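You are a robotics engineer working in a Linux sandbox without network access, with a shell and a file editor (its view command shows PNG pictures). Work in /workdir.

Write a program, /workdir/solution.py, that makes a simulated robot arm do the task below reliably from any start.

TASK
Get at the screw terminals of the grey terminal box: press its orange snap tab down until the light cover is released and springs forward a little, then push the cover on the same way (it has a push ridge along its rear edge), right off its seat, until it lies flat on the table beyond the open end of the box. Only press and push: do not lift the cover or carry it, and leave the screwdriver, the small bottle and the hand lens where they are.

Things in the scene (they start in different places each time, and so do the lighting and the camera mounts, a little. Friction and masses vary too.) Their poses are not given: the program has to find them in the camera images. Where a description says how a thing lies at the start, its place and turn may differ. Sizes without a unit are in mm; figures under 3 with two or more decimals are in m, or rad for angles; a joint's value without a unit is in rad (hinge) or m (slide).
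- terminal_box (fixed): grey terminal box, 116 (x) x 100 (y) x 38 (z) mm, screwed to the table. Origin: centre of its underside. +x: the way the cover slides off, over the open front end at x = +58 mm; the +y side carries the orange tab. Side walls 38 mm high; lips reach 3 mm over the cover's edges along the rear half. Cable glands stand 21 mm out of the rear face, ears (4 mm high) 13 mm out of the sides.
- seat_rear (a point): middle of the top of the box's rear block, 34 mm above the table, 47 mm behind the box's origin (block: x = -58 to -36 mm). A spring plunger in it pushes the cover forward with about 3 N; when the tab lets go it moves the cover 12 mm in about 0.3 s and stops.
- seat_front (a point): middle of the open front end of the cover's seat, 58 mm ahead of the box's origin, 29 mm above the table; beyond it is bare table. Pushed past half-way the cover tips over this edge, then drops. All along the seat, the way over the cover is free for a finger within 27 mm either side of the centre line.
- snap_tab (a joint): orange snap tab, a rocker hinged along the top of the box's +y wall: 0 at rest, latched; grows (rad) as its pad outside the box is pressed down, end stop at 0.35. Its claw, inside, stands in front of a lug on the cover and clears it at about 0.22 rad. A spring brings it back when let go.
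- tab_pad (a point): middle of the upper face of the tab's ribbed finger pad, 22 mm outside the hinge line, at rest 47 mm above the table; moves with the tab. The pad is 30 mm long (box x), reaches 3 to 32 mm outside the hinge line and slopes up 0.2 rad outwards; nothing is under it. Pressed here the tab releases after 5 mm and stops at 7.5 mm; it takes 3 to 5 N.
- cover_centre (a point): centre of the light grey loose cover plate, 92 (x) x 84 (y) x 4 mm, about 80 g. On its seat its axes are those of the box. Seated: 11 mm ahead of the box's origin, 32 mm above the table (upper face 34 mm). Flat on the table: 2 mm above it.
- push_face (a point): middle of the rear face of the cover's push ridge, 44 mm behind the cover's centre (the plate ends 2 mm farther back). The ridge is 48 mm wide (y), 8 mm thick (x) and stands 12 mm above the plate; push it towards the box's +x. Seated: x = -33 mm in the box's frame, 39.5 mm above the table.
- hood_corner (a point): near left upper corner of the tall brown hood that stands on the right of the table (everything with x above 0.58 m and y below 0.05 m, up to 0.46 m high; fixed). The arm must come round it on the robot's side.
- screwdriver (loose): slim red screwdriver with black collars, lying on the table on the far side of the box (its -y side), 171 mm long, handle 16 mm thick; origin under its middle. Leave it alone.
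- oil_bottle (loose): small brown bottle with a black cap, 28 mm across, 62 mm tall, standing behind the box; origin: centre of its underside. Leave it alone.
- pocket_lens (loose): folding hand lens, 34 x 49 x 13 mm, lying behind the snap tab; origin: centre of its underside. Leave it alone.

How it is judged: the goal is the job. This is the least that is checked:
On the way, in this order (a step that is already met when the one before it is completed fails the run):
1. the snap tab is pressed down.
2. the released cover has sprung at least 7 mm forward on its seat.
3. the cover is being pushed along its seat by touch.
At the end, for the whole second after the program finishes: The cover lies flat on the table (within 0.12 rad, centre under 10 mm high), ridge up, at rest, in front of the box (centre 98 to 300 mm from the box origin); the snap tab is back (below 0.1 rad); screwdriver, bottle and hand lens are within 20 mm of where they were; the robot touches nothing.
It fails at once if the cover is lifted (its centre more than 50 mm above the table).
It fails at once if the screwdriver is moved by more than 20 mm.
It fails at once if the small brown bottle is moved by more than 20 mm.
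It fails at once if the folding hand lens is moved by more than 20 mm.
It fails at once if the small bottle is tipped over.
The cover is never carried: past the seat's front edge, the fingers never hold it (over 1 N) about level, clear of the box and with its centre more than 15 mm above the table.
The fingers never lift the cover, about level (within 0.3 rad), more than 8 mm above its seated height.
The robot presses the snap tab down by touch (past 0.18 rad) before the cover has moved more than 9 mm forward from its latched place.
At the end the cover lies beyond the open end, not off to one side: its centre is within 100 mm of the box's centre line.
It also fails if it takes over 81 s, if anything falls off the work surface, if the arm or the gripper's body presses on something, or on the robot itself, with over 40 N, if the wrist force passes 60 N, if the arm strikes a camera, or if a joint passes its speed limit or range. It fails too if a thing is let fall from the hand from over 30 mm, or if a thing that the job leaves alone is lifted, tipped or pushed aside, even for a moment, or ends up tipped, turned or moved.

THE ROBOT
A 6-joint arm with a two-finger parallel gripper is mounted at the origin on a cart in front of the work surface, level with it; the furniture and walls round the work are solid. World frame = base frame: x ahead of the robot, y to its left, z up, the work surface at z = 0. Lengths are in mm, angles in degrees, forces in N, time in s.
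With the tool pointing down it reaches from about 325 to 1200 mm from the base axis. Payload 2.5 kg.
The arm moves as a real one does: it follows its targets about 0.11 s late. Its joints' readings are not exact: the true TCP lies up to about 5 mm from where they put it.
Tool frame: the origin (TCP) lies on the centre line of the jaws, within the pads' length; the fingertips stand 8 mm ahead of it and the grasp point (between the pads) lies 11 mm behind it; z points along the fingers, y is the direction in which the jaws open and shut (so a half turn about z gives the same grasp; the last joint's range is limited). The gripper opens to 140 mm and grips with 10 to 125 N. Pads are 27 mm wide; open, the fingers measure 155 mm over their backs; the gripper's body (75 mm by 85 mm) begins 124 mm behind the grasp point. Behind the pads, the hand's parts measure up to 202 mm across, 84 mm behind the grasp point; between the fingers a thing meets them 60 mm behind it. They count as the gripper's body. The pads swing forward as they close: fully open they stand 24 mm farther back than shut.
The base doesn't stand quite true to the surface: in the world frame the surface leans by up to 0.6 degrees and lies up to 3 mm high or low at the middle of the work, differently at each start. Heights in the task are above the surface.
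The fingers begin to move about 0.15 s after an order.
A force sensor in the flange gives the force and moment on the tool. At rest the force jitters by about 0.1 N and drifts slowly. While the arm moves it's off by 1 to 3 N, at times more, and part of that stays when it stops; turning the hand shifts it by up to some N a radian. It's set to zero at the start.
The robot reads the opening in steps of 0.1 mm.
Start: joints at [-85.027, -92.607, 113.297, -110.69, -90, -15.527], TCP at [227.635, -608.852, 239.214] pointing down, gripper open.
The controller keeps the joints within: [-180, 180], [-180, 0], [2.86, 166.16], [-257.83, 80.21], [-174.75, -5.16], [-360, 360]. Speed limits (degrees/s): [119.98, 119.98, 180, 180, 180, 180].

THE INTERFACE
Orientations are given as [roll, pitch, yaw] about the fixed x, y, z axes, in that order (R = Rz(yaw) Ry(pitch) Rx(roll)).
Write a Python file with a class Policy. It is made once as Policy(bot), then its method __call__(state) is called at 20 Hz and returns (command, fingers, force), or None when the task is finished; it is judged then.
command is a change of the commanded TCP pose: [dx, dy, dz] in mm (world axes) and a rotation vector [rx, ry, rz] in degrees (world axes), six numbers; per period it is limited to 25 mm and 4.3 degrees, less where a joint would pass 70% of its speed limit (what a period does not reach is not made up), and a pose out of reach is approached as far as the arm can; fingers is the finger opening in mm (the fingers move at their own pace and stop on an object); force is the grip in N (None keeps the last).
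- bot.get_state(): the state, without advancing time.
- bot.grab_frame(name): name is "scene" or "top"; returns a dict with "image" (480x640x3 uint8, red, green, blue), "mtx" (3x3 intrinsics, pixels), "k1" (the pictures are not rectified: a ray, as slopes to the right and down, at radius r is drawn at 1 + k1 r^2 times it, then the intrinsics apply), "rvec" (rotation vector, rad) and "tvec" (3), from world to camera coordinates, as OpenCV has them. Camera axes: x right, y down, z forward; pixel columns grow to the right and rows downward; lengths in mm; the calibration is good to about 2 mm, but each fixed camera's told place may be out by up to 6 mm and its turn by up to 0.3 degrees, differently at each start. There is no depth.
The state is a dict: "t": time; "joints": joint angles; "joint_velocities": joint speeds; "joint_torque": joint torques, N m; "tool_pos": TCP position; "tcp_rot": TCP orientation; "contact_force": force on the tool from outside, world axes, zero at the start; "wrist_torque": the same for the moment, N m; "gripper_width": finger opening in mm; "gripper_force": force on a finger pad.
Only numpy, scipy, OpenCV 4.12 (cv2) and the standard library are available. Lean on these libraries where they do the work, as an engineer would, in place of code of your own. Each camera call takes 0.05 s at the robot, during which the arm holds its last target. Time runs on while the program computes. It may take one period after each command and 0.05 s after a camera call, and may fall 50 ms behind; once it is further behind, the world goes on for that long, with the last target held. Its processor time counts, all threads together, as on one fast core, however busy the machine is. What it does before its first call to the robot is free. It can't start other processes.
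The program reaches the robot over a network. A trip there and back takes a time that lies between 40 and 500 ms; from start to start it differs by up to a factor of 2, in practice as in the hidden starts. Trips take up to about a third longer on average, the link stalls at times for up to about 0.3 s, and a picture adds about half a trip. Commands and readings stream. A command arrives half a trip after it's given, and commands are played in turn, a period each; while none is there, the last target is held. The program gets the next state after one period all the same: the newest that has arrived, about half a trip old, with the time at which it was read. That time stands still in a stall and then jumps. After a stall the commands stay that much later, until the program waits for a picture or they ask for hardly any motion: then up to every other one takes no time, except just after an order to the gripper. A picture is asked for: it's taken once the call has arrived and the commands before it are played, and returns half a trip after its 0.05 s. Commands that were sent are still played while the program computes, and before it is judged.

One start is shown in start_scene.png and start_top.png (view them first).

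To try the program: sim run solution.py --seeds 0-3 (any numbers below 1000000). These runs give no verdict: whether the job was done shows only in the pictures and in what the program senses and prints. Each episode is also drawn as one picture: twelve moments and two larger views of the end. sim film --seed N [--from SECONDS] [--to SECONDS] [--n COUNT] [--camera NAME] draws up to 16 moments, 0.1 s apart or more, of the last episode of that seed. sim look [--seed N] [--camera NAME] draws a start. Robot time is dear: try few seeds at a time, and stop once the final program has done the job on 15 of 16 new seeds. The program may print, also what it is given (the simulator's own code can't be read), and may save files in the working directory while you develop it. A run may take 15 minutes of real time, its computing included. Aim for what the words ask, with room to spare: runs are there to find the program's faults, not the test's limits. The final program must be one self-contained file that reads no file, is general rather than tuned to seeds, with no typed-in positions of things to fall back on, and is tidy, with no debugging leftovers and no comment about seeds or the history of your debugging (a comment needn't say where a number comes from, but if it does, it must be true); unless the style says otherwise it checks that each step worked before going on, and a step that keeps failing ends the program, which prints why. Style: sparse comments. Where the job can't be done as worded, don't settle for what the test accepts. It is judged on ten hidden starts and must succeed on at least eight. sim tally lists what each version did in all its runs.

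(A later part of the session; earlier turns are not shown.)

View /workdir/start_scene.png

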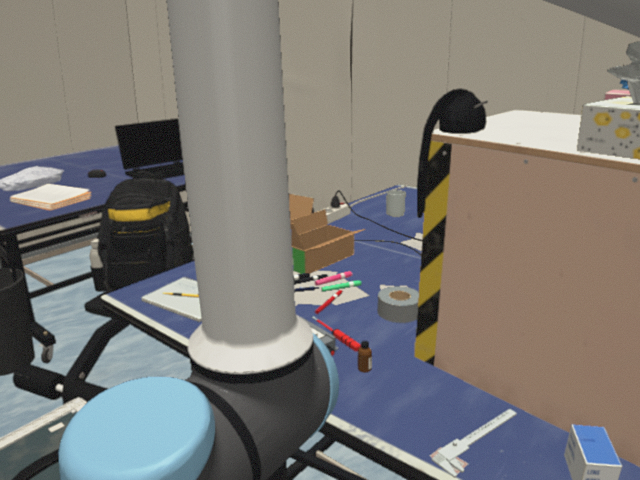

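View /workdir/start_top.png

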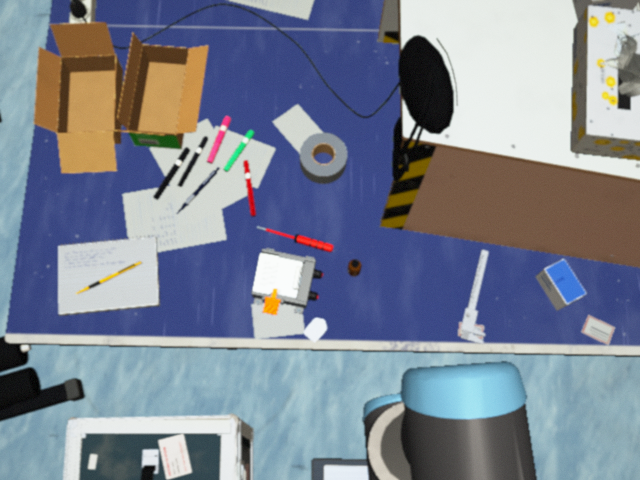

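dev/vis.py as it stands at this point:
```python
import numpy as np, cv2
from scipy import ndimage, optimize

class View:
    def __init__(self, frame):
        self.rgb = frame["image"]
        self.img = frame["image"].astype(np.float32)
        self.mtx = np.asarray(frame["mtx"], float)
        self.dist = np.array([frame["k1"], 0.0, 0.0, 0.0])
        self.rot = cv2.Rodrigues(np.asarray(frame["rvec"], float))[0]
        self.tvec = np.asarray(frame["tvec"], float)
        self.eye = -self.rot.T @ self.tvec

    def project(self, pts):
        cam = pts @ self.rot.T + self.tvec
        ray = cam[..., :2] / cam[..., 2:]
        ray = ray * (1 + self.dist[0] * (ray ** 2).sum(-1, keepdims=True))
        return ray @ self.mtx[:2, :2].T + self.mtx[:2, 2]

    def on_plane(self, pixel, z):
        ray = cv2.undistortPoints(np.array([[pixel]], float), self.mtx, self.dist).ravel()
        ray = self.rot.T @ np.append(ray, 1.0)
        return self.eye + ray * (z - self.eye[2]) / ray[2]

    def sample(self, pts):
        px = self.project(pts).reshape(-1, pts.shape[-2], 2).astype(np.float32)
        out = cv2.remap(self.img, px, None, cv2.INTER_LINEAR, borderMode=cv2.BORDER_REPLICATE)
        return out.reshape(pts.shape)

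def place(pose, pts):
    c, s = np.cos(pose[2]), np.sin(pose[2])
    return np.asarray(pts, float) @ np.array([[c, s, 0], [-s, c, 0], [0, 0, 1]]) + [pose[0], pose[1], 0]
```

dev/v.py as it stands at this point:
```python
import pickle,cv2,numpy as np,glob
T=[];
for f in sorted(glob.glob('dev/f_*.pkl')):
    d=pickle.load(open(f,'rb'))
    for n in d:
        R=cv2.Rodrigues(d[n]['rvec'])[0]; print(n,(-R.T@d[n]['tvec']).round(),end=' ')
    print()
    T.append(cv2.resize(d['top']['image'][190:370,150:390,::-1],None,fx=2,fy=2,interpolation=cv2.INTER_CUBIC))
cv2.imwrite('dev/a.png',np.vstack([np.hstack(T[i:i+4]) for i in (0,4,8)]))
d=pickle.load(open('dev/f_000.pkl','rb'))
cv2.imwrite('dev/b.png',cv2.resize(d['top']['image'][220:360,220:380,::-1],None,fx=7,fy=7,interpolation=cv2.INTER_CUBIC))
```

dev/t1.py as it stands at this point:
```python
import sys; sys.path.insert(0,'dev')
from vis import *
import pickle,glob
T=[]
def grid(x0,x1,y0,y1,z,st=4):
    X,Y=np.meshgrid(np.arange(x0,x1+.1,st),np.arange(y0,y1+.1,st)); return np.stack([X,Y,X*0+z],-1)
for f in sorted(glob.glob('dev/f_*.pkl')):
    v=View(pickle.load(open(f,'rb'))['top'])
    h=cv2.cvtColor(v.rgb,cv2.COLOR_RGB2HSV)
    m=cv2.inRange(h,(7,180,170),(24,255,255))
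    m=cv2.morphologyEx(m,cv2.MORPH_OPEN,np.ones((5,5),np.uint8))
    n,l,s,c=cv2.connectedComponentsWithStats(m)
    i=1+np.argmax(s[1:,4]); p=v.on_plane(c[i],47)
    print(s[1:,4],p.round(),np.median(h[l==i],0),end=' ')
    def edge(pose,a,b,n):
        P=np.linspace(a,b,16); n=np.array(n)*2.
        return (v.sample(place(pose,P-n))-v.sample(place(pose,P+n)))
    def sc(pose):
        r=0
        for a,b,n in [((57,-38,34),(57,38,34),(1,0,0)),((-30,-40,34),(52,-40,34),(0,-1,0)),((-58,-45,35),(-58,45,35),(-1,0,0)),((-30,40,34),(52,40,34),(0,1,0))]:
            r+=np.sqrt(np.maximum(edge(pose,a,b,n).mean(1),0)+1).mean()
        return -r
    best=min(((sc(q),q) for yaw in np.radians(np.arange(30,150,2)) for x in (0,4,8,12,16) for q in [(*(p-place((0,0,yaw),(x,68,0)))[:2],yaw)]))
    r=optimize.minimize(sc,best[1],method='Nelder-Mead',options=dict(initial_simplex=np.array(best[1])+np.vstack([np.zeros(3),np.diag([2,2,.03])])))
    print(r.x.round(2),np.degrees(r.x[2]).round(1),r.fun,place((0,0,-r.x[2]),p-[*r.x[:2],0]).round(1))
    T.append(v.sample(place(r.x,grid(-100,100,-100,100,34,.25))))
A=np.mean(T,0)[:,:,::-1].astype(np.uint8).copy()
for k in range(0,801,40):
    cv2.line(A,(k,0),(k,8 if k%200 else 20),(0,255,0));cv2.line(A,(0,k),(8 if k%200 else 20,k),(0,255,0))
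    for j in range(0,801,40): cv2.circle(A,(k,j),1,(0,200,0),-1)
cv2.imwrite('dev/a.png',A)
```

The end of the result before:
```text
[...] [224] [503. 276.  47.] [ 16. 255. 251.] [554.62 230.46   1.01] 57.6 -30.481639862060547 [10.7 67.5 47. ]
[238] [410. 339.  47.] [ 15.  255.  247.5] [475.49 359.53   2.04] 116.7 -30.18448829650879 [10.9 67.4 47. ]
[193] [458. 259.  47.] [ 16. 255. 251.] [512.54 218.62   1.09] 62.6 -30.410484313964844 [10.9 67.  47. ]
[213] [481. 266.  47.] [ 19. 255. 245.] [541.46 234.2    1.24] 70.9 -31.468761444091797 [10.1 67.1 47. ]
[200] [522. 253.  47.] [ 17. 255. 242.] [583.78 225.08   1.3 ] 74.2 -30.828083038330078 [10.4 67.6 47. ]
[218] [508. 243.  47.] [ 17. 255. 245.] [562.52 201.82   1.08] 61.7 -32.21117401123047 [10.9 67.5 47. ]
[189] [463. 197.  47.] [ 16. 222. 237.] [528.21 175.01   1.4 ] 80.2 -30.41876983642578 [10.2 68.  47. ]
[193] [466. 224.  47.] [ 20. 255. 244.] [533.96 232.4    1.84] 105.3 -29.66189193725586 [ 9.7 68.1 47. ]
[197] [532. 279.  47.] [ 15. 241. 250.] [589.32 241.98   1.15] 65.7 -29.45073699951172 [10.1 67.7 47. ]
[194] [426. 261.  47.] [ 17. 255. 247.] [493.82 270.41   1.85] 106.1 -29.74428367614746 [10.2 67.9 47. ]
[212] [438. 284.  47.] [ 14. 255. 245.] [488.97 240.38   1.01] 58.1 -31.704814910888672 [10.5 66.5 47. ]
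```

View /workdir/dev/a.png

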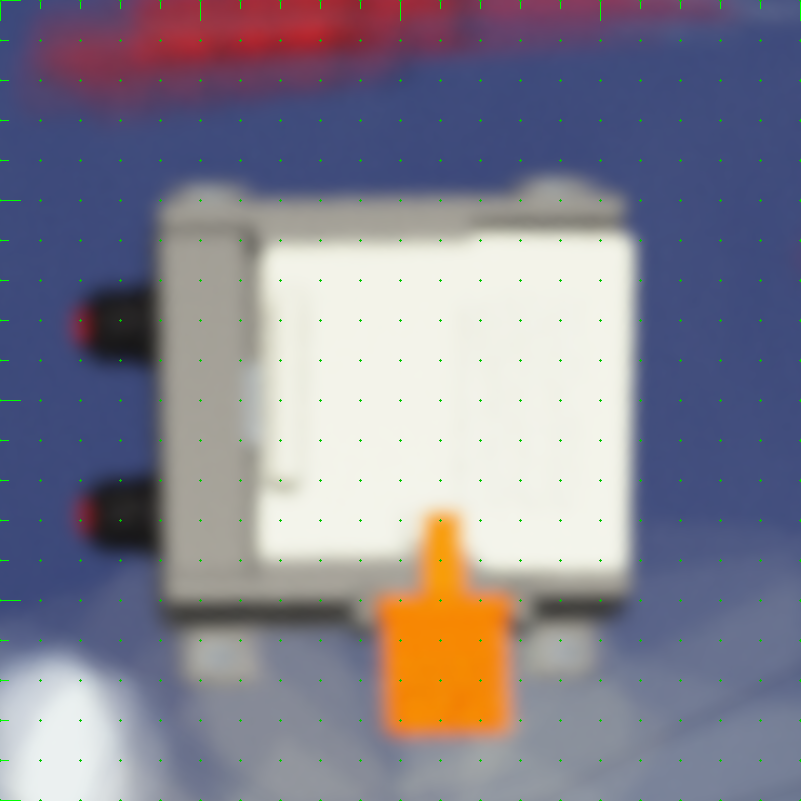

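```bash
cd /workdir; cat >> dev/vis.py <<'E'

BRIGHT = np.array([1, 1, 1]) / 3
ORANGE = np.array([1, 0, -1]) / 2
# Straight edges in the box frame: two ends, outward normal, colour axis that falls across the edge.
EDGES = [
    ((57, -36, 34), (57, 36, 34), (1, 0, 0), BRIGHT),
    ((-35, -36, 34), (-35, -27, 34), (-1, 0, 0), BRIGHT),
    ((-35, 27, 34), (-35, 36, 34), (-1, 0, 0), BRIGHT),
    ((24, -42, 34), (52, -42, 34), (0, -1, 0), BRIGHT),
    ((24, 42, 36), (52, 42, 36), (0, 1, 0), BRIGHT),
    ((-30, -39, 36), (12, -39, 36), (0, -1, 0), BRIGHT),
    ((-30, 39, 38), (0, 39, 38), (0, 1, 0), BRIGHT),
    ((-32, -50, 38), (26, -50, 38), (0, -1, 0), BRIGHT),
    ((-58, -44, 34), (-58, 44, 34), (-1, 0, 0), BRIGHT),
    ((-54, 50, 38), (-16, 50, 38), (0, 1, 0), BRIGHT),
    ((-4, 60, 44), (-4, 79, 48), (-1, 0, 0), ORANGE),
    ((26, 60, 44), (26, 79, 48), (1, 0, 0), ORANGE),
    ((0, 84, 48), (22, 84, 48), (0, 1, 0), ORANGE),
]
E
cat > dev/t2.py <<'E'
import sys; sys.path.insert(0,'dev')
from vis import *
import pickle,glob
def grid(x0,x1,y0,y1,z,st=4):
    X,Y=np.meshgrid(np.arange(x0,x1+.1,st),np.arange(y0,y1+.1,st)); return np.stack([X,Y,X*0+z],-1)
P=[];N=[];C=[];I=[]
for k,(a,b,n,c) in enumerate(EDGES):
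    m=int(np.linalg.norm(np.subtract(a,b))/3)+1
    P+=list(np.linspace(a,b,m));N+=[n]*m;C+=[c]*m;I+=[k]*m
P,N,C,I=map(np.array,(P,N,C,I));T=[];O=[]
for f in sorted(glob.glob('dev/f_*.pkl')):
    v=View(pickle.load(open(f,'rb'))['top'])
    h=cv2.cvtColor(v.rgb,cv2.COLOR_RGB2HSV)
    m=cv2.inRange(h,(7,180,170),(24,255,255))
    m=cv2.morphologyEx(m,cv2.MORPH_OPEN,np.ones((5,5),np.uint8))
    n,l,s,c=cv2.connectedComponentsWithStats(m)
    i=1+np.argmax(s[1:,4]); p=v.on_plane(c[i],47)
    def con(pose,d=0): return ((v.sample(place(pose,P+(d-2)*N))-v.sample(place(pose,P+(d+2)*N)))*C).sum(1)
    def sc(pose): return -np.sqrt(np.maximum(con(pose),0)+4).mean()
    L=[(sc(q),q) for yaw in np.radians(np.arange(0,360,2)) for q in [(*(p-place((0,0,yaw),(11,68,0)))[:2],yaw)]]
    best=min(L)
    r=optimize.minimize(sc,best[1],method='Nelder-Mead',options=dict(initial_simplex=np.array(best[1])+np.vstack([np.zeros(3),np.diag([2,2,.03])])))
    print(r.x.round(2),np.degrees(r.x[2]).round(1),r.fun,min(s for s,q in L if abs(q[2]-best[1][2])>.2),(con(r.x)>15).mean(),place((0,0,-r.x[2]),p-[*r.x[:2],0]).round(1))
    D=np.arange(-5,5,.1);cc=np.array([con(r.x,d) for d in D])
    O.append([D[np.argmax(cc[:,I==k].mean(1))] for k in range(len(EDGES))])
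    T.append(v.sample(place(r.x,grid(-100,100,-100,100,34,.25))))
np.set_printoptions(suppress=True,linewidth=200)
print(np.round(O,1))
E
python3 dev/t2.py
```

```text
[503.77 200.66   1.63] 93.2 -8.379045670046422 -4.316717184545022 1.0 [10.4 67.  47. ]
[553.58 230.71   1.  ] 57.4 -8.176039655891294 -4.234543371017058 1.0 [10.8 66.6 47. ]
[475.01 359.13   2.03] 116.4 -8.240255813471796 -4.410479552008843 0.9817073170731707 [10.7 66.8 47. ]
[511.85 218.78   1.09] 62.2 -8.109634488764973 -4.266339427667747 1.0 [10.7 66.3 47. ]
[540.72 234.22   1.24] 70.9 -8.662335109631378 -4.364050105891243 1.0 [10.4 66.4 47. ]
[583.01 224.99   1.3 ] 74.4 -8.650554848924115 -4.418601861168518 1.0 [10.9 66.9 47. ]
[561.82 202.15   1.07] 61.5 -8.783654422626485 -4.333367451060205 1.0 [10.7 66.8 47. ]
[527.51 174.83   1.41] 80.5 -8.23689419712302 -4.23209362730499 1.0 [10.9 67.2 47. ]
[533.35 231.7    1.84] 105.5 -8.516844755463907 -4.27953213189831 1.0 [10.4 67.3 47. ]
[588.26 242.08   1.15] 66.1 -8.01039803686952 -4.214311845382659 1.0 [10.8 66.6 47. ]
[493.21 270.23   1.85] 106.2 -8.345494926142132 -4.319393184318484 1.0 [10.3 67.3 47. ]
[488.82 240.53   1.02] 58.5 -8.130476274368242 -4.281799601727812 0.9939024390243902 [10.9 66.2 47. ]
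[[ 1.2 -0.9 -0.7  0.4  0.4  0.8  0.7  0.6  1.4  0.4  1.1 -0.3  0.3]
 [ 1.4 -0.8  0.5  1.1  0.5  1.1  0.6  0.5  1.3  0.4  0.8  0.4  1.7]
 [ 1.2 -0.4  0.1  0.7  0.3  0.3  0.7  0.3  1.4  0.3  0.7  0.2  1. ]
 [ 1.3 -0.9  0.6  0.3  0.6  0.8  0.9  0.4  1.3  0.2 -0.3 -1.4  0.4]
 [ 1.3 -0.4  0.6  0.9  0.7  1.   1.1  0.6  1.3  0.6  0.5 -0.2  0.6]
 [ 1.3 -0.6  0.4  0.7  0.6  0.5  0.6  0.5  1.2  0.7  0.6 -0.3  0.9]
 [ 1.1 -0.7  0.3  0.5  0.6  0.9  0.5  0.3  1.3  0.3  0.6 -0.1  1. ]
 [ 1.1 -0.6  0.5  0.7  0.5  0.5  0.5  0.6  1.4  0.4  0.4 -0.5  1.2]
 [ 1.6 -0.3 -0.1  0.7  4.9  0.3  0.7  0.8  1.7  0.6  0.6 -0.9  0.4]
 [ 1.1 -0.5  0.4  0.9  0.1  0.5  0.5  0.4  1.3  0.3  0.6  0.5  1.3]
 [ 1.1 -0.2  0.2  0.4  0.6  0.7  0.7  0.7  1.8  0.6 -0.4 -1.1  0.3]
 [ 0.5 -0.9  0.4 -0.   0.5  0.3  0.8  0.2  0.7 -0.3 -0.6 -1.1 -0. ]]
```

```bash
cd /workdir; cat > dev/base.py <<'E'
"""Opens the terminal box: presses its snap tab, then pushes the cover off its seat."""
import cv2
import numpy as np
from scipy.optimize import minimize
from scipy.spatial.transform import Rotation

DT = 0.05

BRIGHT = np.array([1, 1, 1]) / 3
ORANGE = np.array([1, 0, -1]) / 2
# Edges in the box frame: two ends, outward normal, and the colour that fades across the edge.
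BOX_EDGES = [
    ((57, -36, 34), (57, 36, 34), (1, 0, 0), BRIGHT),
    ((-35, -36, 34), (-35, -27, 34), (-1, 0, 0), BRIGHT),
    ((-35, 27, 34), (-35, 36, 34), (-1, 0, 0), BRIGHT),
    ((24, -42, 34), (52, -42, 34), (0, -1, 0), BRIGHT),
    ((24, 42, 36), (52, 42, 36), (0, 1, 0), BRIGHT),
    ((-30, -39, 36), (12, -39, 36), (0, -1, 0), BRIGHT),
    ((-30, 39, 38), (0, 39, 38), (0, 1, 0), BRIGHT),
    ((-32, -50, 38), (26, -50, 38), (0, -1, 0), BRIGHT),
    ((-58, -44, 34), (-58, 44, 34), (-1, 0, 0), BRIGHT),
    ((-54, 50, 38), (-16, 50, 38), (0, 1, 0), BRIGHT),
    ((-4, 60, 44), (-4, 79, 48), (-1, 0, 0), ORANGE),
    ((26, 60, 44), (26, 79, 48), (1, 0, 0), ORANGE),
    ((0, 84, 48), (22, 84, 48), (0, 1, 0), ORANGE),
]
TAB_BLOB = np.array([11.0, 67.0, 47.0])


class Failure(Exception):
    pass


def place(pose, pts):
    """Points of a frame at pose (x, y, yaw), in the parent frame."""
    c, s = np.cos(pose[2]), np.sin(pose[2])
    turn = np.array([[c, s, 0], [-s, c, 0], [0, 0, 1]])
    return np.asarray(pts, float) @ turn + [pose[0], pose[1], 0]


class View:
    def __init__(self, frame):
        self.rgb = frame["image"]
        self.img = self.rgb.astype(np.float32)
        self.mtx = np.asarray(frame["mtx"], float)
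        self.dist = np.array([frame["k1"], 0.0, 0.0, 0.0])
        self.rot = cv2.Rodrigues(np.asarray(frame["rvec"], float))[0]
        self.tvec = np.asarray(frame["tvec"], float).ravel()
        self.eye = -self.rot.T @ self.tvec

    def sample(self, pts):
        cam = pts @ self.rot.T + self.tvec
        ray = cam[..., :2] / cam[..., 2:]
        ray = ray * (1 + self.dist[0] * (ray ** 2).sum(-1, keepdims=True))
        px = (ray @ self.mtx[:2, :2].T + self.mtx[:2, 2]).astype(np.float32)
        colours = cv2.remap(self.img, px.reshape(-1, pts.shape[-2], 2), None, cv2.INTER_LINEAR,
                            borderMode=cv2.BORDER_REPLICATE)
        return colours.reshape(pts.shape)

    def on_plane(self, pixel, z):
        ray = cv2.undistortPoints(np.array([[pixel]], float), self.mtx, self.dist).ravel()
        ray = self.rot.T @ np.append(ray, 1.0)
        return self.eye + ray * (z - self.eye[2]) / ray[2]


class Outline:
    """A flat pose is scored by the contrast across a set of model edges."""

    def __init__(self, edges):
        rows = [(p, normal, colour) for a, b, normal, colour in edges
                for p in np.linspace(a, b, int(np.linalg.norm(np.subtract(a, b)) / 3) + 1)]
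        pts, normals, self.colours = (np.array(col, float) for col in zip(*rows))
        self.pairs = np.array([pts - 2 * normals, pts + 2 * normals])

    def contrast(self, view, pose):
        inner, outer = view.sample(place(pose, self.pairs))
        return ((inner - outer) * self.colours).sum(1)

    def cost(self, pose, view):
        return -np.sqrt(np.maximum(self.contrast(view, pose), 0) + 4).mean()

    def fit(self, view, guesses):
        """The best pose, and the share of the outline that is seen there."""
        guess = np.array(min(guesses, key=lambda pose: self.cost(pose, view)))
        simplex = guess + np.vstack([np.zeros(3), np.diag([2, 2, 0.03])])
        pose = minimize(self.cost, guess, args=(view,), method="Nelder-Mead",
                        options=dict(initial_simplex=simplex, xatol=0.01, fatol=1e-3)).x
        return pose, (self.contrast(view, pose) > 12).mean()


def find_box(view):
    mask = cv2.inRange(cv2.cvtColor(view.rgb, cv2.COLOR_RGB2HSV), (6, 160, 130), (26, 255, 255))
    mask = cv2.morphologyEx(mask, cv2.MORPH_OPEN, np.ones((5, 5), np.uint8))
    _, _, stats, centres = cv2.connectedComponentsWithStats(mask)
    guesses = []
    for area, centre in zip(stats[1:, cv2.CC_STAT_AREA], centres[1:]):
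        if 100 < area < 450:
            tab = view.on_plane(centre, TAB_BLOB[2])
            guesses += [(*(tab - place((0, 0, yaw), TAB_BLOB))[:2], yaw)
                        for yaw in np.radians(np.arange(-180, 180, 3))]
    if not guesses:
        return None
    pose, seen = Outline(BOX_EDGES).fit(view, guesses)
    return pose if seen > 0.75 else None
E
cat dev/base.py > dev/e1.py; cat >> dev/e1.py <<'E'
import pickle
class Policy:
    def __init__(s,bot):
        s.bot=bot; s.st=bot.get_state(); s.cmd=np.array(s.st['tool_pos']); s.yaw=s.st['tcp_rot'][2]; s.fing=0; s.g=s.run(); s.log=[]; s.fr=[]
    def __call__(s,st):
        s.st=st
        c=next(s.g,None)
        s.log.append([st['t'],*s.cmd,*st['tool_pos'],*st['contact_force'],*st['wrist_torque'],st['gripper_width']])
        if c is None:
            pickle.dump((np.array(s.log),s.fr,s.box),open('/workdir/dev/log.pkl','wb')); return None
        return c,s.fing,40
    def step(s,p,yaw=None):
        yaw=s.yaw if yaw is None else yaw
        c=[*(p-s.cmd),0,0,yaw-s.yaw]; s.cmd=np.array(p,float); s.yaw=yaw; return c
    def go(s,p,v,yaw=None):
        a=s.cmd.copy(); y0=s.yaw; yaw=y0 if yaw is None else yaw
        n=int(max(np.linalg.norm(p-a)/v,abs(yaw-y0)/60,.2)*1.5/DT)+1
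        for u in np.arange(1,n+1)/n:
            u=u*u*(3-2*u); yield s.step(a+u*(p-a),y0+u*(yaw-y0))
    def wait(s,t):
        for _ in range(int(t/DT)): yield s.step(s.cmd)
    def pics(s): s.fr.append({n:s.bot.grab_frame(n) for n in('top','scene')})
    def probe(s,d,v,far,F):
        d=place((0,0,s.box[2]),d); f0=np.array(s.st['contact_force'])
        for _ in range(int(far/v/DT)):
            if -(s.st['contact_force']-f0)@d>F: break
            yield s.step(s.cmd+d*v*DT)
        yield from s.wait(.7)
        print('probe',s.st['t'],s.loc(s.cmd),s.loc(s.st['tool_pos']),s.st['contact_force']-f0)
    def loc(s,p): return place((0,0,-s.box[2]),p-np.array([*s.box[:2],0])).round(2)
    def run(s):
        s.box=b=find_box(View(s.bot.grab_frame('top'))); print(b)
        yaw=np.degrees(b[2])-90
        W=lambda *p: place(b,np.array(p)+[0,0,8])
        yaw=np.degrees(b[2])-180
        yield from s.go(np.array([440,-200,200.]),350)
        yield from s.go(np.array([440,80,200.]),350,yaw)
        yield from s.go(W(95,0,80),250)
        yield from s.wait(.5); s.pics(); print(s.st, s.cmd)
        yield from s.go(W(95,0,17),80)
        yield from s.wait(.5); s.pics()
        yield from s.probe((-1,0,0),5,45,5)
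        yield from s.go(W(95,0,17),50)
        yield from s.wait(.5)
        yield from s.probe((0,0,-1),4,28,5)
        yield from s.go(W(95,0,70),80)
        yield from s.go(W(11,110,70),150)
        yield from s.go(W(11,110,36),80)
        yield from s.wait(.5); s.pics()
        yield from s.probe((0,-1,0),5,35,5)
        y=s.loc(s.st['tool_pos'])[1]
        yield from s.go(W(11,y+8,36),50)
        yield from s.go(W(11,y+8,60),50)
        yield from s.go(W(11,y-17,60),50)
        yield from s.wait(.5)
        yield from s.probe((0,0,-1),5,30,9)
        s.pics()
        yield from s.go(W(11,y-17,70),50)
        yield from s.go(W(-60,0,70),100)
        yield from s.wait(.5); s.pics()
        yield from s.go(np.array([400,-20,200.]),250)
        yield from s.wait(.5); s.pics()
E
cat > dev/pl.py <<'E'
import pickle,numpy as np,cv2,sys
sys.path.insert(0,'dev')
from base import *
L,fr,b=pickle.load(open(sys.argv[1] if len(sys.argv)>1 else 'dev/log.pkl','rb'))
loc=lambda p: place((0,0,-b[2]),p-np.array([*b[:2],0]))
C=loc(L[:,1:4]);P=loc(L[:,4:7]);F=place((0,0,-b[2]),L[:,7:10])
np.set_printoptions(suppress=True,linewidth=200,precision=2)
with open('dev/log.txt','w') as f:
    for i in range(len(L)): print('%.2f'%L[i,0],C[i],P[i],F[i],L[i,13],file=f)
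im=np.full((600,1800,3),255,np.uint8)
for k in range(-10,21,5): cv2.line(im,(0,400-k*18),(1800,400-k*18),(200,200,200)); cv2.putText(im,str(k),(0,400-k*18),0,.4,(0,0,0))
sx=1800/L[-1,0]
for t in range(0,int(L[-1,0]),2): cv2.putText(im,str(t),(int(t*sx),595),0,.4,(0,0,0))
for k,c in enumerate([(0,0,255),(0,160,0),(255,0,0)]): cv2.polylines(im,[np.c_[L[:,0]*sx,400-F[:,k]*18].astype(np.int32)],False,c)
cv2.imwrite('dev/f.png',im)
if fr and 'scene' in fr[0]:
  cv2.imwrite('dev/a.png',np.vstack([np.hstack([cv2.resize(d[n]['image'][y:y+200,x:x+160,::-1],None,fx=2,fy=2,interpolation=cv2.INTER_CUBIC) for d in fr]) for n,x,y in(('top',190,180),('scene',230,200))]))
E
sim run dev/e1.py --seeds 0; python3 dev/pl.py; ls pics
```

```text
seed 0: ran (45.43 s)
  peaks (forces smoothed over 0.04 s; joint_speed as a share of its limit): {'wrist_N': 48.62, 'joint_speed': 0.53}
  printed:
    [553.57537489 230.73611556   1.00082269]
    {'t': 5.8917, 'joints': array([  12.36391498,  -82.08126547,  119.59931093, -127.51564903,
            -89.99967786,  135.02012846]), 'joint_velocities': array([ 0.00681216, -0.0104307 , -0.07523074,  0.05194906,  0.06441079,
            0.04047116]), 'joint_torque': array([-2.78332321e-01, -5.24149199e+01, -3.85541786e+01, -4.25989780e+00,
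           -5.91300022e-03, -3.59124934e-03]), 'tool_pos': array([604.82991989, 310.71457108,  87.98826676]), 'tcp_rot': array([ 1.79998078e+02, -1.46742267e-03, -1.22656213e+02]), 'contact_force': array([ 3.13186451, -2.76470862, -0.15046151]), 'wrist_torque': array([-0.09497252, -0.11391522,  0.00434689]), 'gripper_force': 0.0, 'gripper_width': 0.0} [604.83831128 310.71805948  88.        ]
    probe 15.7083 [63.25 -0.   25.  ] [64.8  -0.14 25.32] [ 15.36911142  17.68322484 -17.58886296]
    probe 21.875 [95.  0.  9.] [95.13 -0.21 10.19] [-20.84135412  -6.90511645  39.5167288 ]
    probe 29.975 [11.  95.5 44. ] [10.83 97.42 43.3 ] [-15.64388042  14.18055758   4.3783738 ]
    probe 37.1583 [11.   80.42 47.25] [11.49 79.82 48.62] [-20.05323007  -7.02811072  43.99354364]
seed 0 drawn, picture: /workdir/pics/film_13_0.png
1 run
film_13_0.png
```

View /workdir/pics/film_13_0.png

View /workdir/dev/a.png

View /workdir/dev/f.png

```bash
cd /workdir; awk '($1>14&&$1<15.6)||($1>20.5&&$1<21.7)||($1>28.5&&$1<29.7)||($1>33.8&&$1<37)' dev/log.txt
```

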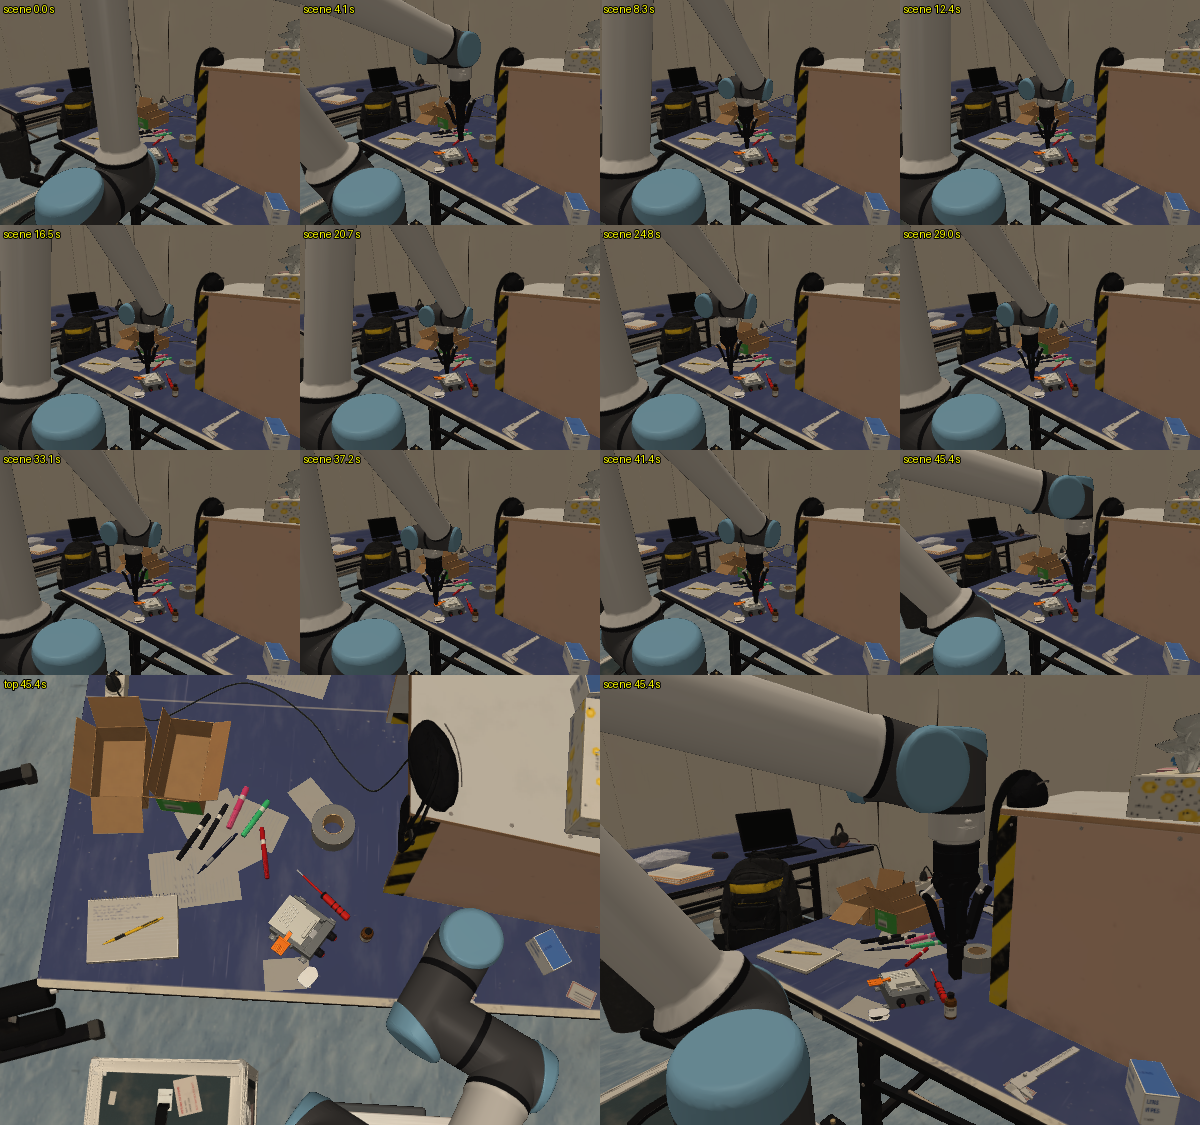

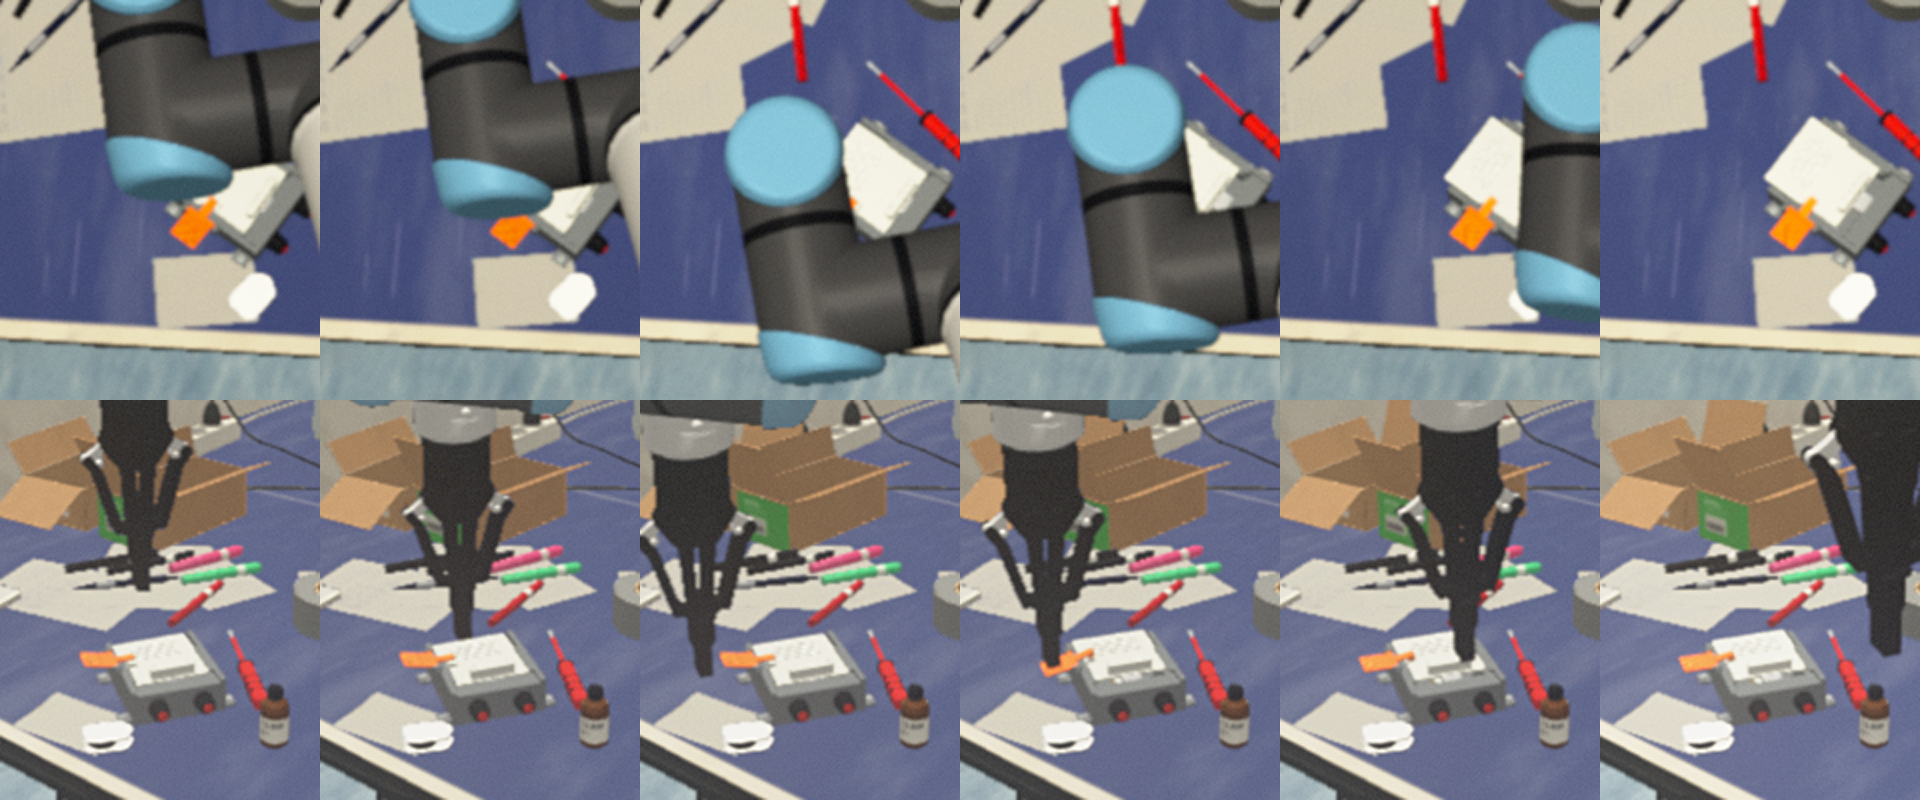

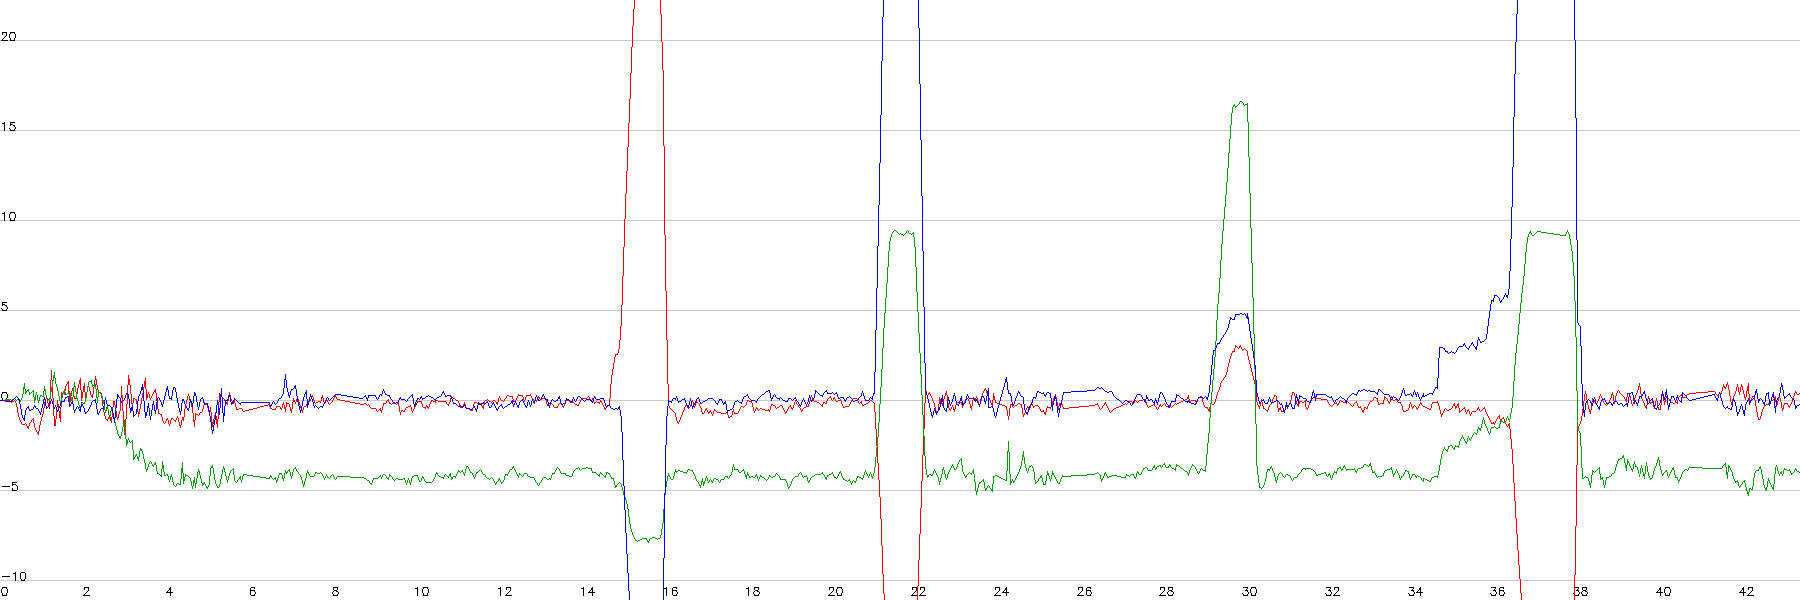

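```text
14.02 [68.25 -0.   25.  ] [69.92  0.   24.99] [-0.03 -3.92  0.12] 0.0
14.07 [68. -0. 25.] [69.67  0.   25.01] [ 0.09 -3.78  0.03] 0.0
14.12 [67.75 -0.   25.  ] [69.38  0.   25.  ] [ 0.06 -3.81 -0.08] 0.0
14.18 [67.5 -0.  25. ] [69.12  0.01 24.99] [ 0.07 -3.75  0.04] 0.0
14.22 [67.25 -0.   25.  ] [68.88  0.   25.01] [ 0.19 -3.8   0.02] 0.0
14.28 [67. -0. 25.] [68.59 -0.   25.  ] [-0.1  -3.82 -0.05] 0.0
14.32 [66.75 -0.   25.  ] [68.38  0.   25.  ] [ 0.06 -4.02 -0.14] 0.0
14.38 [66.5 -0.  25. ] [68.13  0.01 25.  ] [-0.19 -4.    0.17] 0.0
14.41 [66.25 -0.   25.  ] [67.97 -0.   25.  ] [-0.11 -4.09  0.05] 0.0
14.47 [66. -0. 25.] [67.63  0.01 25.  ] [-0.19 -4.26  0.04] 0.0
14.50 [65.75 -0.   25.  ] [67.5  0.  25. ] [-0.01 -4.02  0.1 ] 0.0
14.57 [65.5 -0.  25. ] [67.13  0.   25.  ] [-0.3  -4.21  0.1 ] 0.0
14.63 [65.25 -0.   25.  ] [66.83  0.01 25.  ] [-0.54 -4.31 -0.27] 0.0
14.66 [65. -0. 25.] [66.71  0.   25.  ] [-0.35 -4.03 -0.34] 0.0
14.72 [64.75 -0.   25.  ] [66.38  0.   25.  ] [-0.32 -4.1  -0.26] 0.0
14.78 [64.5 -0.  25. ] [66.16 -0.   25.02] [ 1.26 -4.36 -0.48] 0.0
14.82 [64.25 -0.   25.  ] [66.04 -0.03 25.06] [ 1.85 -4.34 -0.52] 0.0
14.88 [64. -0. 25.] [65.86 -0.09 25.13] [ 2.51 -4.87 -0.46] 0.0
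14.91 [63.75 -0.   25.  ] [65.73 -0.12 25.16] [ 2.53 -4.72 -0.55] 0.0
14.96 [63.5 -0.  25. ] [65.5  -0.14 25.18] [ 2.91 -4.6  -0.38] 0.0
15.03 [63.25 -0.   25.  ] [65.21 -0.14 25.2 ] [ 4.49 -4.68 -1.04] 0.0
15.07 [63.25 -0.   25.  ] [65.12 -0.15 25.24] [ 7.68 -5.19 -4.07] -0.0
15.12 [63.25 -0.   25.  ] [65.04 -0.15 25.26] [10.83 -5.5  -6.83] -0.0
15.17 [63.25 -0.   25.  ] [64.99 -0.14 25.27] [13.35 -5.85 -9.16] -0.0
15.23 [63.25 -0.   25.  ] [64.91 -0.13 25.29] [ 17.43  -7.11 -12.93] -0.0
15.28 [63.25 -0.   25.  ] [64.86 -0.13 25.31] [ 20.32  -7.4  -15.22] -0.0
15.32 [63.25 -0.   25.  ] [64.82 -0.13 25.32] [ 22.3   -7.64 -17.04] -0.0
15.36 [63.25 -0.   25.  ] [64.81 -0.13 25.32] [ 22.73  -7.83 -17.38] -0.0
15.41 [63.25 -0.   25.  ] [64.81 -0.13 25.32] [ 22.96  -7.84 -17.34] -0.0
15.47 [63.25 -0.   25.  ] [64.81 -0.13 25.32] [ 23.02  -7.74 -17.61] -0.0
15.52 [63.25 -0.   25.  ] [64.81 -0.13 25.32] [ 22.78  -7.69 -17.4 ] -0.0
15.57 [63.25 -0.   25.  ] [64.8  -0.12 25.32] [ 22.96  -7.68 -17.13] -0.0
20.52 [95.   0.  11.6] [95.    0.   13.13] [-0.3 -4.4  0.2] -0.0
20.57 [95.   0.  11.4] [95.    0.01 12.9 ] [-0.05 -4.7   0.09] -0.0
20.62 [95.   0.  11.2] [95.   0.  12.7] [ 0.08 -4.45 -0.08] -0.0
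20.67 [95.  0. 11.] [95.   -0.   12.54] [ 0.11 -4.56 -0.04] -0.0
20.73 [95.   0.  10.8] [95.    0.01 12.3 ] [ 0.05 -4.25 -0.05] -0.0
20.77 [95.   0.  10.6] [95.    0.   12.11] [-0.17 -4.33  0.17] -0.0
20.82 [95.   0.  10.4] [95.    0.   11.93] [-0.1  -4.37  0.25] -0.0
20.85 [95.   0.  10.2] [95.    0.01 11.8 ] [-0.31 -4.4   0.49] -0.0
20.92 [95.  0. 10.] [95.    0.01 11.54] [-0.27 -3.93 -0.02] -0.0
20.98 [95.   0.   9.8] [94.99  0.01 11.29] [-0.16 -4.33 -0.03] -0.0
21.02 [95.   0.   9.6] [95.    0.   11.11] [-0.03 -4.03  0.17] -0.0
21.07 [95.   0.   9.4] [95.    0.01 10.9 ] [-0.1  -4.39  0.  ] -0.0
21.10 [95.   0.   9.2] [95.  -0.  10.8] [-0.14 -4.11  0.38] -0.0
21.14 [95.  0.  9.] [94.99  0.01 10.63] [-0.21 -4.04  0.37] -0.0
21.23 [95.  0.  9.] [95.03 -0.04 10.39] [-3.95 -1.72  9.69] 0.0
21.27 [95.  0.  9.] [95.04 -0.06 10.36] [-5.86  0.23 14.29] 0.0
21.32 [95.  0.  9.] [95.06 -0.1  10.31] [-8.88  2.2  20.37] 0.0
21.36 [95.  0.  9.] [95.07 -0.13 10.29] [-10.45   3.6   24.4 ] 0.0
21.43 [95.  0.  9.] [95.09 -0.16 10.24] [-13.46   6.08  31.64] 0.0
21.45 [95.  0.  9.] [95.1  -0.17 10.22] [-14.81   6.93  34.41] 0.0
21.49 [95.  0.  9.] [95.11 -0.19 10.2 ] [-16.77   8.76  38.61] 0.0
21.57 [95.  0.  9.] [95.12 -0.22 10.19] [-17.44   9.28  40.27] 0.0
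21.62 [95.  0.  9.] [95.12 -0.2  10.19] [-17.83   9.4   40.16] 0.0
21.66 [95.  0.  9.] [95.13 -0.21 10.19] [-17.72   9.38  40.06] 0.0
28.68 [11.  98.5 44. ] [ 11.   100.84  44.01] [ 0.1  -4.02 -0.13] 0.0
28.72 [11.   98.25 44.  ] [ 11.   100.67  44.  ] [ 0.26 -4.2  -0.02] 0.0
28.75 [11. 98. 44.] [ 11.   100.52  44.  ] [-0.08 -3.96 -0.14] 0.0
28.82 [11.   97.75 44.  ] [ 11.   100.27  44.  ] [-0.05 -3.59 -0.19] 0.0
28.88 [11.  97.5 44. ] [ 11.   100.08  44.  ] [-0.05 -3.75 -0.22] 0.0
28.92 [11.   97.25 44.  ] [11.   99.91 44.  ] [-0.19 -3.92 -0.14] 0.0
28.97 [11. 97. 44.] [11.   99.67 44.  ] [ 0.11 -4.09  0.16] 0.0
29.02 [11.   96.75 44.  ] [11.   99.39 44.  ] [ 0.18 -3.79  0.12] 0.0
29.08 [11.  96.5 44. ] [11.   99.09 44.  ] [-0.2  -3.92  0.1 ] 0.0
29.13 [11.   96.25 44.  ] [11.   98.84 44.  ] [-0.41 -3.99  0.21] 0.0
29.18 [11. 96. 44.] [10.99 98.61 43.99] [-0.44 -2.71  0.04] -0.0
29.23 [11.   95.75 44.  ] [10.98 98.5  43.95] [-0.64 -1.55  0.48] -0.0
29.25 [11.  95.5 44. ] [10.98 98.44 43.94] [-0.2  -0.51  1.13] -0.0
29.32 [11.  95.5 44. ] [10.96 98.24 43.88] [-0.25  1.42  2.77] -0.0
29.36 [11.  95.5 44. ] [10.96 98.17 43.85] [-0.09  2.68  2.82] -0.0
29.43 [11.  95.5 44. ] [10.95 98.03 43.79] [0.38 5.03 3.12] -0.0
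29.46 [11.  95.5 44. ] [10.93 97.98 43.74] [0.63 6.24 3.15] -0.0
29.52 [11.  95.5 44. ] [10.91 97.85 43.66] [1.04 8.22 3.35] -0.0
29.55 [11.  95.5 44. ] [10.91 97.8  43.64] [1.08 9.11 3.48] -0.0
29.63 [11.  95.5 44. ] [10.88 97.64 43.53] [ 1.43 11.71  3.79] -0.0
29.68 [11.  95.5 44. ] [10.87 97.56 43.48] [ 1.98 13.33  4.08] -0.11
33.84 [11.   80.42 60.5 ] [11.   80.42 62.09] [-0.14 -4.44  0.16] -0.0
33.88 [11.   80.42 60.25] [10.99 80.43 61.91] [-0.28 -4.28  0.32] -0.0
33.92 [11.   80.42 60.  ] [11.   80.43 61.71] [-0.62 -4.19  0.66] -0.0
33.97 [11.   80.42 59.75] [10.99 80.42 61.45] [-0.66 -3.94  0.22] -0.0
34.03 [11.   80.42 59.5 ] [11.   80.43 61.13] [-0.52 -3.96  0.32] -0.0
34.08 [11.   80.42 59.25] [11.   80.43 60.88] [-0.12 -4.39  0.36] -0.0
34.13 [11.   80.42 59.  ] [10.99 80.42 60.63] [-0.49 -4.15  0.21] -0.0
34.17 [11.   80.42 58.75] [10.99 80.43 60.42] [-0.31 -4.14  0.55] -0.0
34.23 [11.   80.42 58.5 ] [11.   80.42 60.17] [-0.44 -4.33  0.2 ] -0.0
34.26 [11.   80.42 58.25] [10.99 80.43 60.  ] [-0.5  -4.21  0.44] -0.0
34.33 [11.   80.42 58.  ] [11.   80.43 59.63] [-0.12 -4.3  -0.02] -0.0
34.38 [11.   80.42 57.75] [10.99 80.43 59.38] [-0.39 -4.51  0.37] -0.0
34.39 [11.   80.42 57.5 ] [11.   80.43 59.33] [-0.39 -4.38  0.18] -0.0
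34.39 [11.   80.42 57.25] [11.   80.43 59.33] [-0.39 -4.38  0.18] -0.0
34.39 [11.   80.42 57.  ] [11.   80.43 59.33] [-0.39 -4.38  0.18] -0.0
34.58 [11.   80.42 56.75] [10.99 80.43 58.45] [-0.5  -4.55  0.39] -0.0
34.62 [11.   80.42 56.5 ] [10.98 80.44 58.33] [-0.16 -4.29  0.32] -0.0
34.67 [11.   80.42 56.25] [10.98 80.43 58.26] [-0.12 -4.23  0.72] -0.0
34.73 [11.   80.42 56.  ] [10.99 80.42 58.15] [-0.07 -4.3   0.64] -0.0
34.77 [11.   80.42 55.75] [11.02 80.41 57.99] [-0.42 -3.83  2.93] 0.0
34.83 [11.   80.42 55.5 ] [11.04 80.41 57.8 ] [-0.91 -3.09  2.91] 0.0
34.89 [11.   80.42 55.25] [11.04 80.45 57.48] [-0.56 -2.66  2.88] 0.0
34.93 [11.   80.42 55.  ] [11.04 80.46 57.27] [-0.5  -2.72  2.68] 0.0
34.98 [11.   80.42 54.75] [11.05 80.46 57.02] [-0.56 -2.88  2.67] 0.0
35.00 [11.   80.42 54.5 ] [11.05 80.47 56.93] [-0.56 -2.56  2.61] 0.0
35.07 [11.   80.42 54.25] [11.06 80.48 56.61] [-0.45 -2.51  2.72] 0.0
35.13 [11.   80.42 54.  ] [11.07 80.48 56.28] [-0.17 -2.75  2.58] 0.0
35.17 [11.   80.42 53.75] [11.06 80.5  56.07] [-0.49 -2.53  2.65] 0.0
35.23 [11.   80.42 53.5 ] [11.07 80.49 55.78] [-0.21 -2.64  2.91] 0.0
35.26 [11.   80.42 53.25] [11.07 80.49 55.66] [-0.7  -2.37  2.98] 0.0
35.33 [11.   80.42 53.  ] [11.07 80.5  55.28] [-0.55 -1.99  2.97] 0.0
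35.38 [11.   80.42 52.75] [11.07 80.51 55.03] [-0.39 -2.27  3.12] 0.0
35.42 [11.   80.42 52.5 ] [11.07 80.52 54.81] [-0.77 -2.41  2.9 ] 0.0
35.48 [11.   80.42 52.25] [11.08 80.52 54.53] [-0.52 -2.03  2.81] 0.0
35.53 [11.   80.42 52.  ] [11.08 80.52 54.28] [-0.85 -2.26  3.01] 0.0
35.58 [11.   80.42 51.75] [11.08 80.53 54.02] [-0.64 -1.99  3.18] 0.0
35.63 [11.   80.42 51.5 ] [11.08 80.54 53.76] [-0.61 -1.83  2.96] 0.0
35.68 [11.   80.42 51.25] [11.08 80.54 53.52] [-0.56 -1.92  2.79] 0.0
35.73 [11.   80.42 51.  ] [11.08 80.55 53.26] [-0.4  -1.51  3.48] 0.0
35.78 [11.   80.42 50.75] [11.08 80.56 53.01] [-0.62 -1.68  3.19] 0.0
35.83 [11.   80.42 50.5 ] [11.08 80.57 52.76] [-0.47 -0.97  3.27] 0.0
35.87 [11.   80.42 50.25] [11.08 80.57 52.59] [-0.42 -1.25  3.33] 0.0
35.92 [11.   80.42 50.  ] [11.08 80.59 52.29] [-0.76 -1.45  3.42] 0.0
35.99 [11.   80.42 49.75] [11.1  80.52 52.  ] [-1.03 -1.94  4.76] 0.0
36.03 [11.   80.42 49.5 ] [11.11 80.47 51.83] [-1.33 -1.54  5.52] -0.0
36.08 [11.   80.42 49.25] [11.11 80.46 51.64] [-1.26 -1.53  5.48] -0.0
36.10 [11.   80.42 49.  ] [11.11 80.47 51.51] [-1.36 -1.45  5.8 ] -0.0
36.17 [11.   80.42 48.75] [11.11 80.48 51.19] [-1.1  -1.58  5.83] -0.0
36.23 [11.   80.42 48.5 ] [11.12 80.47 50.9 ] [-0.84 -1.53  5.66] -0.0
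36.26 [11.   80.42 48.25] [11.12 80.47 50.73] [-1.19 -1.12  5.42] -0.0
36.32 [11.   80.42 48.  ] [11.11 80.48 50.44] [-0.99 -1.26  5.66] -0.0
36.38 [11.   80.42 47.75] [11.12 80.47 50.16] [-1.33 -1.27  5.94] -0.0
36.42 [11.   80.42 47.5 ] [11.12 80.46 49.92] [-1.45 -0.93  5.7 ] -0.0
36.48 [11.   80.42 47.25] [11.12 80.46 49.62] [-1.33 -1.21  6.28] -0.0
36.53 [11.   80.42 47.25] [11.17 80.39 49.46] [-3.01 -0.29 11.6 ] -0.0
36.59 [11.   80.42 47.25] [11.23 80.29 49.32] [-5.12  1.53 17.11] -0.0
36.62 [11.   80.42 47.25] [11.25 80.26 49.26] [-6.1   2.38 19.15] -0.0
36.68 [11.   80.42 47.25] [11.3  80.15 49.11] [-8.73  3.85 24.69] -0.0
36.71 [11.   80.42 47.25] [11.32 80.12 49.04] [-9.57  4.52 26.85] -0.0
36.78 [11.   80.42 47.25] [11.38 80.01 48.88] [-12.32   6.21  33.57] -0.0
36.81 [11.   80.42 47.25] [11.4  79.98 48.82] [-13.33   6.6   35.78] -0.0
36.88 [11.   80.42 47.25] [11.46 79.88 48.66] [-15.45   8.51  42.02] -0.0
36.93 [11.   80.42 47.25] [11.49 79.83 48.63] [-16.08   9.2   43.37] -0.0
36.98 [11.   80.42 47.25] [11.49 79.83 48.62] [-16.6    9.35  44.24] -0.0
```

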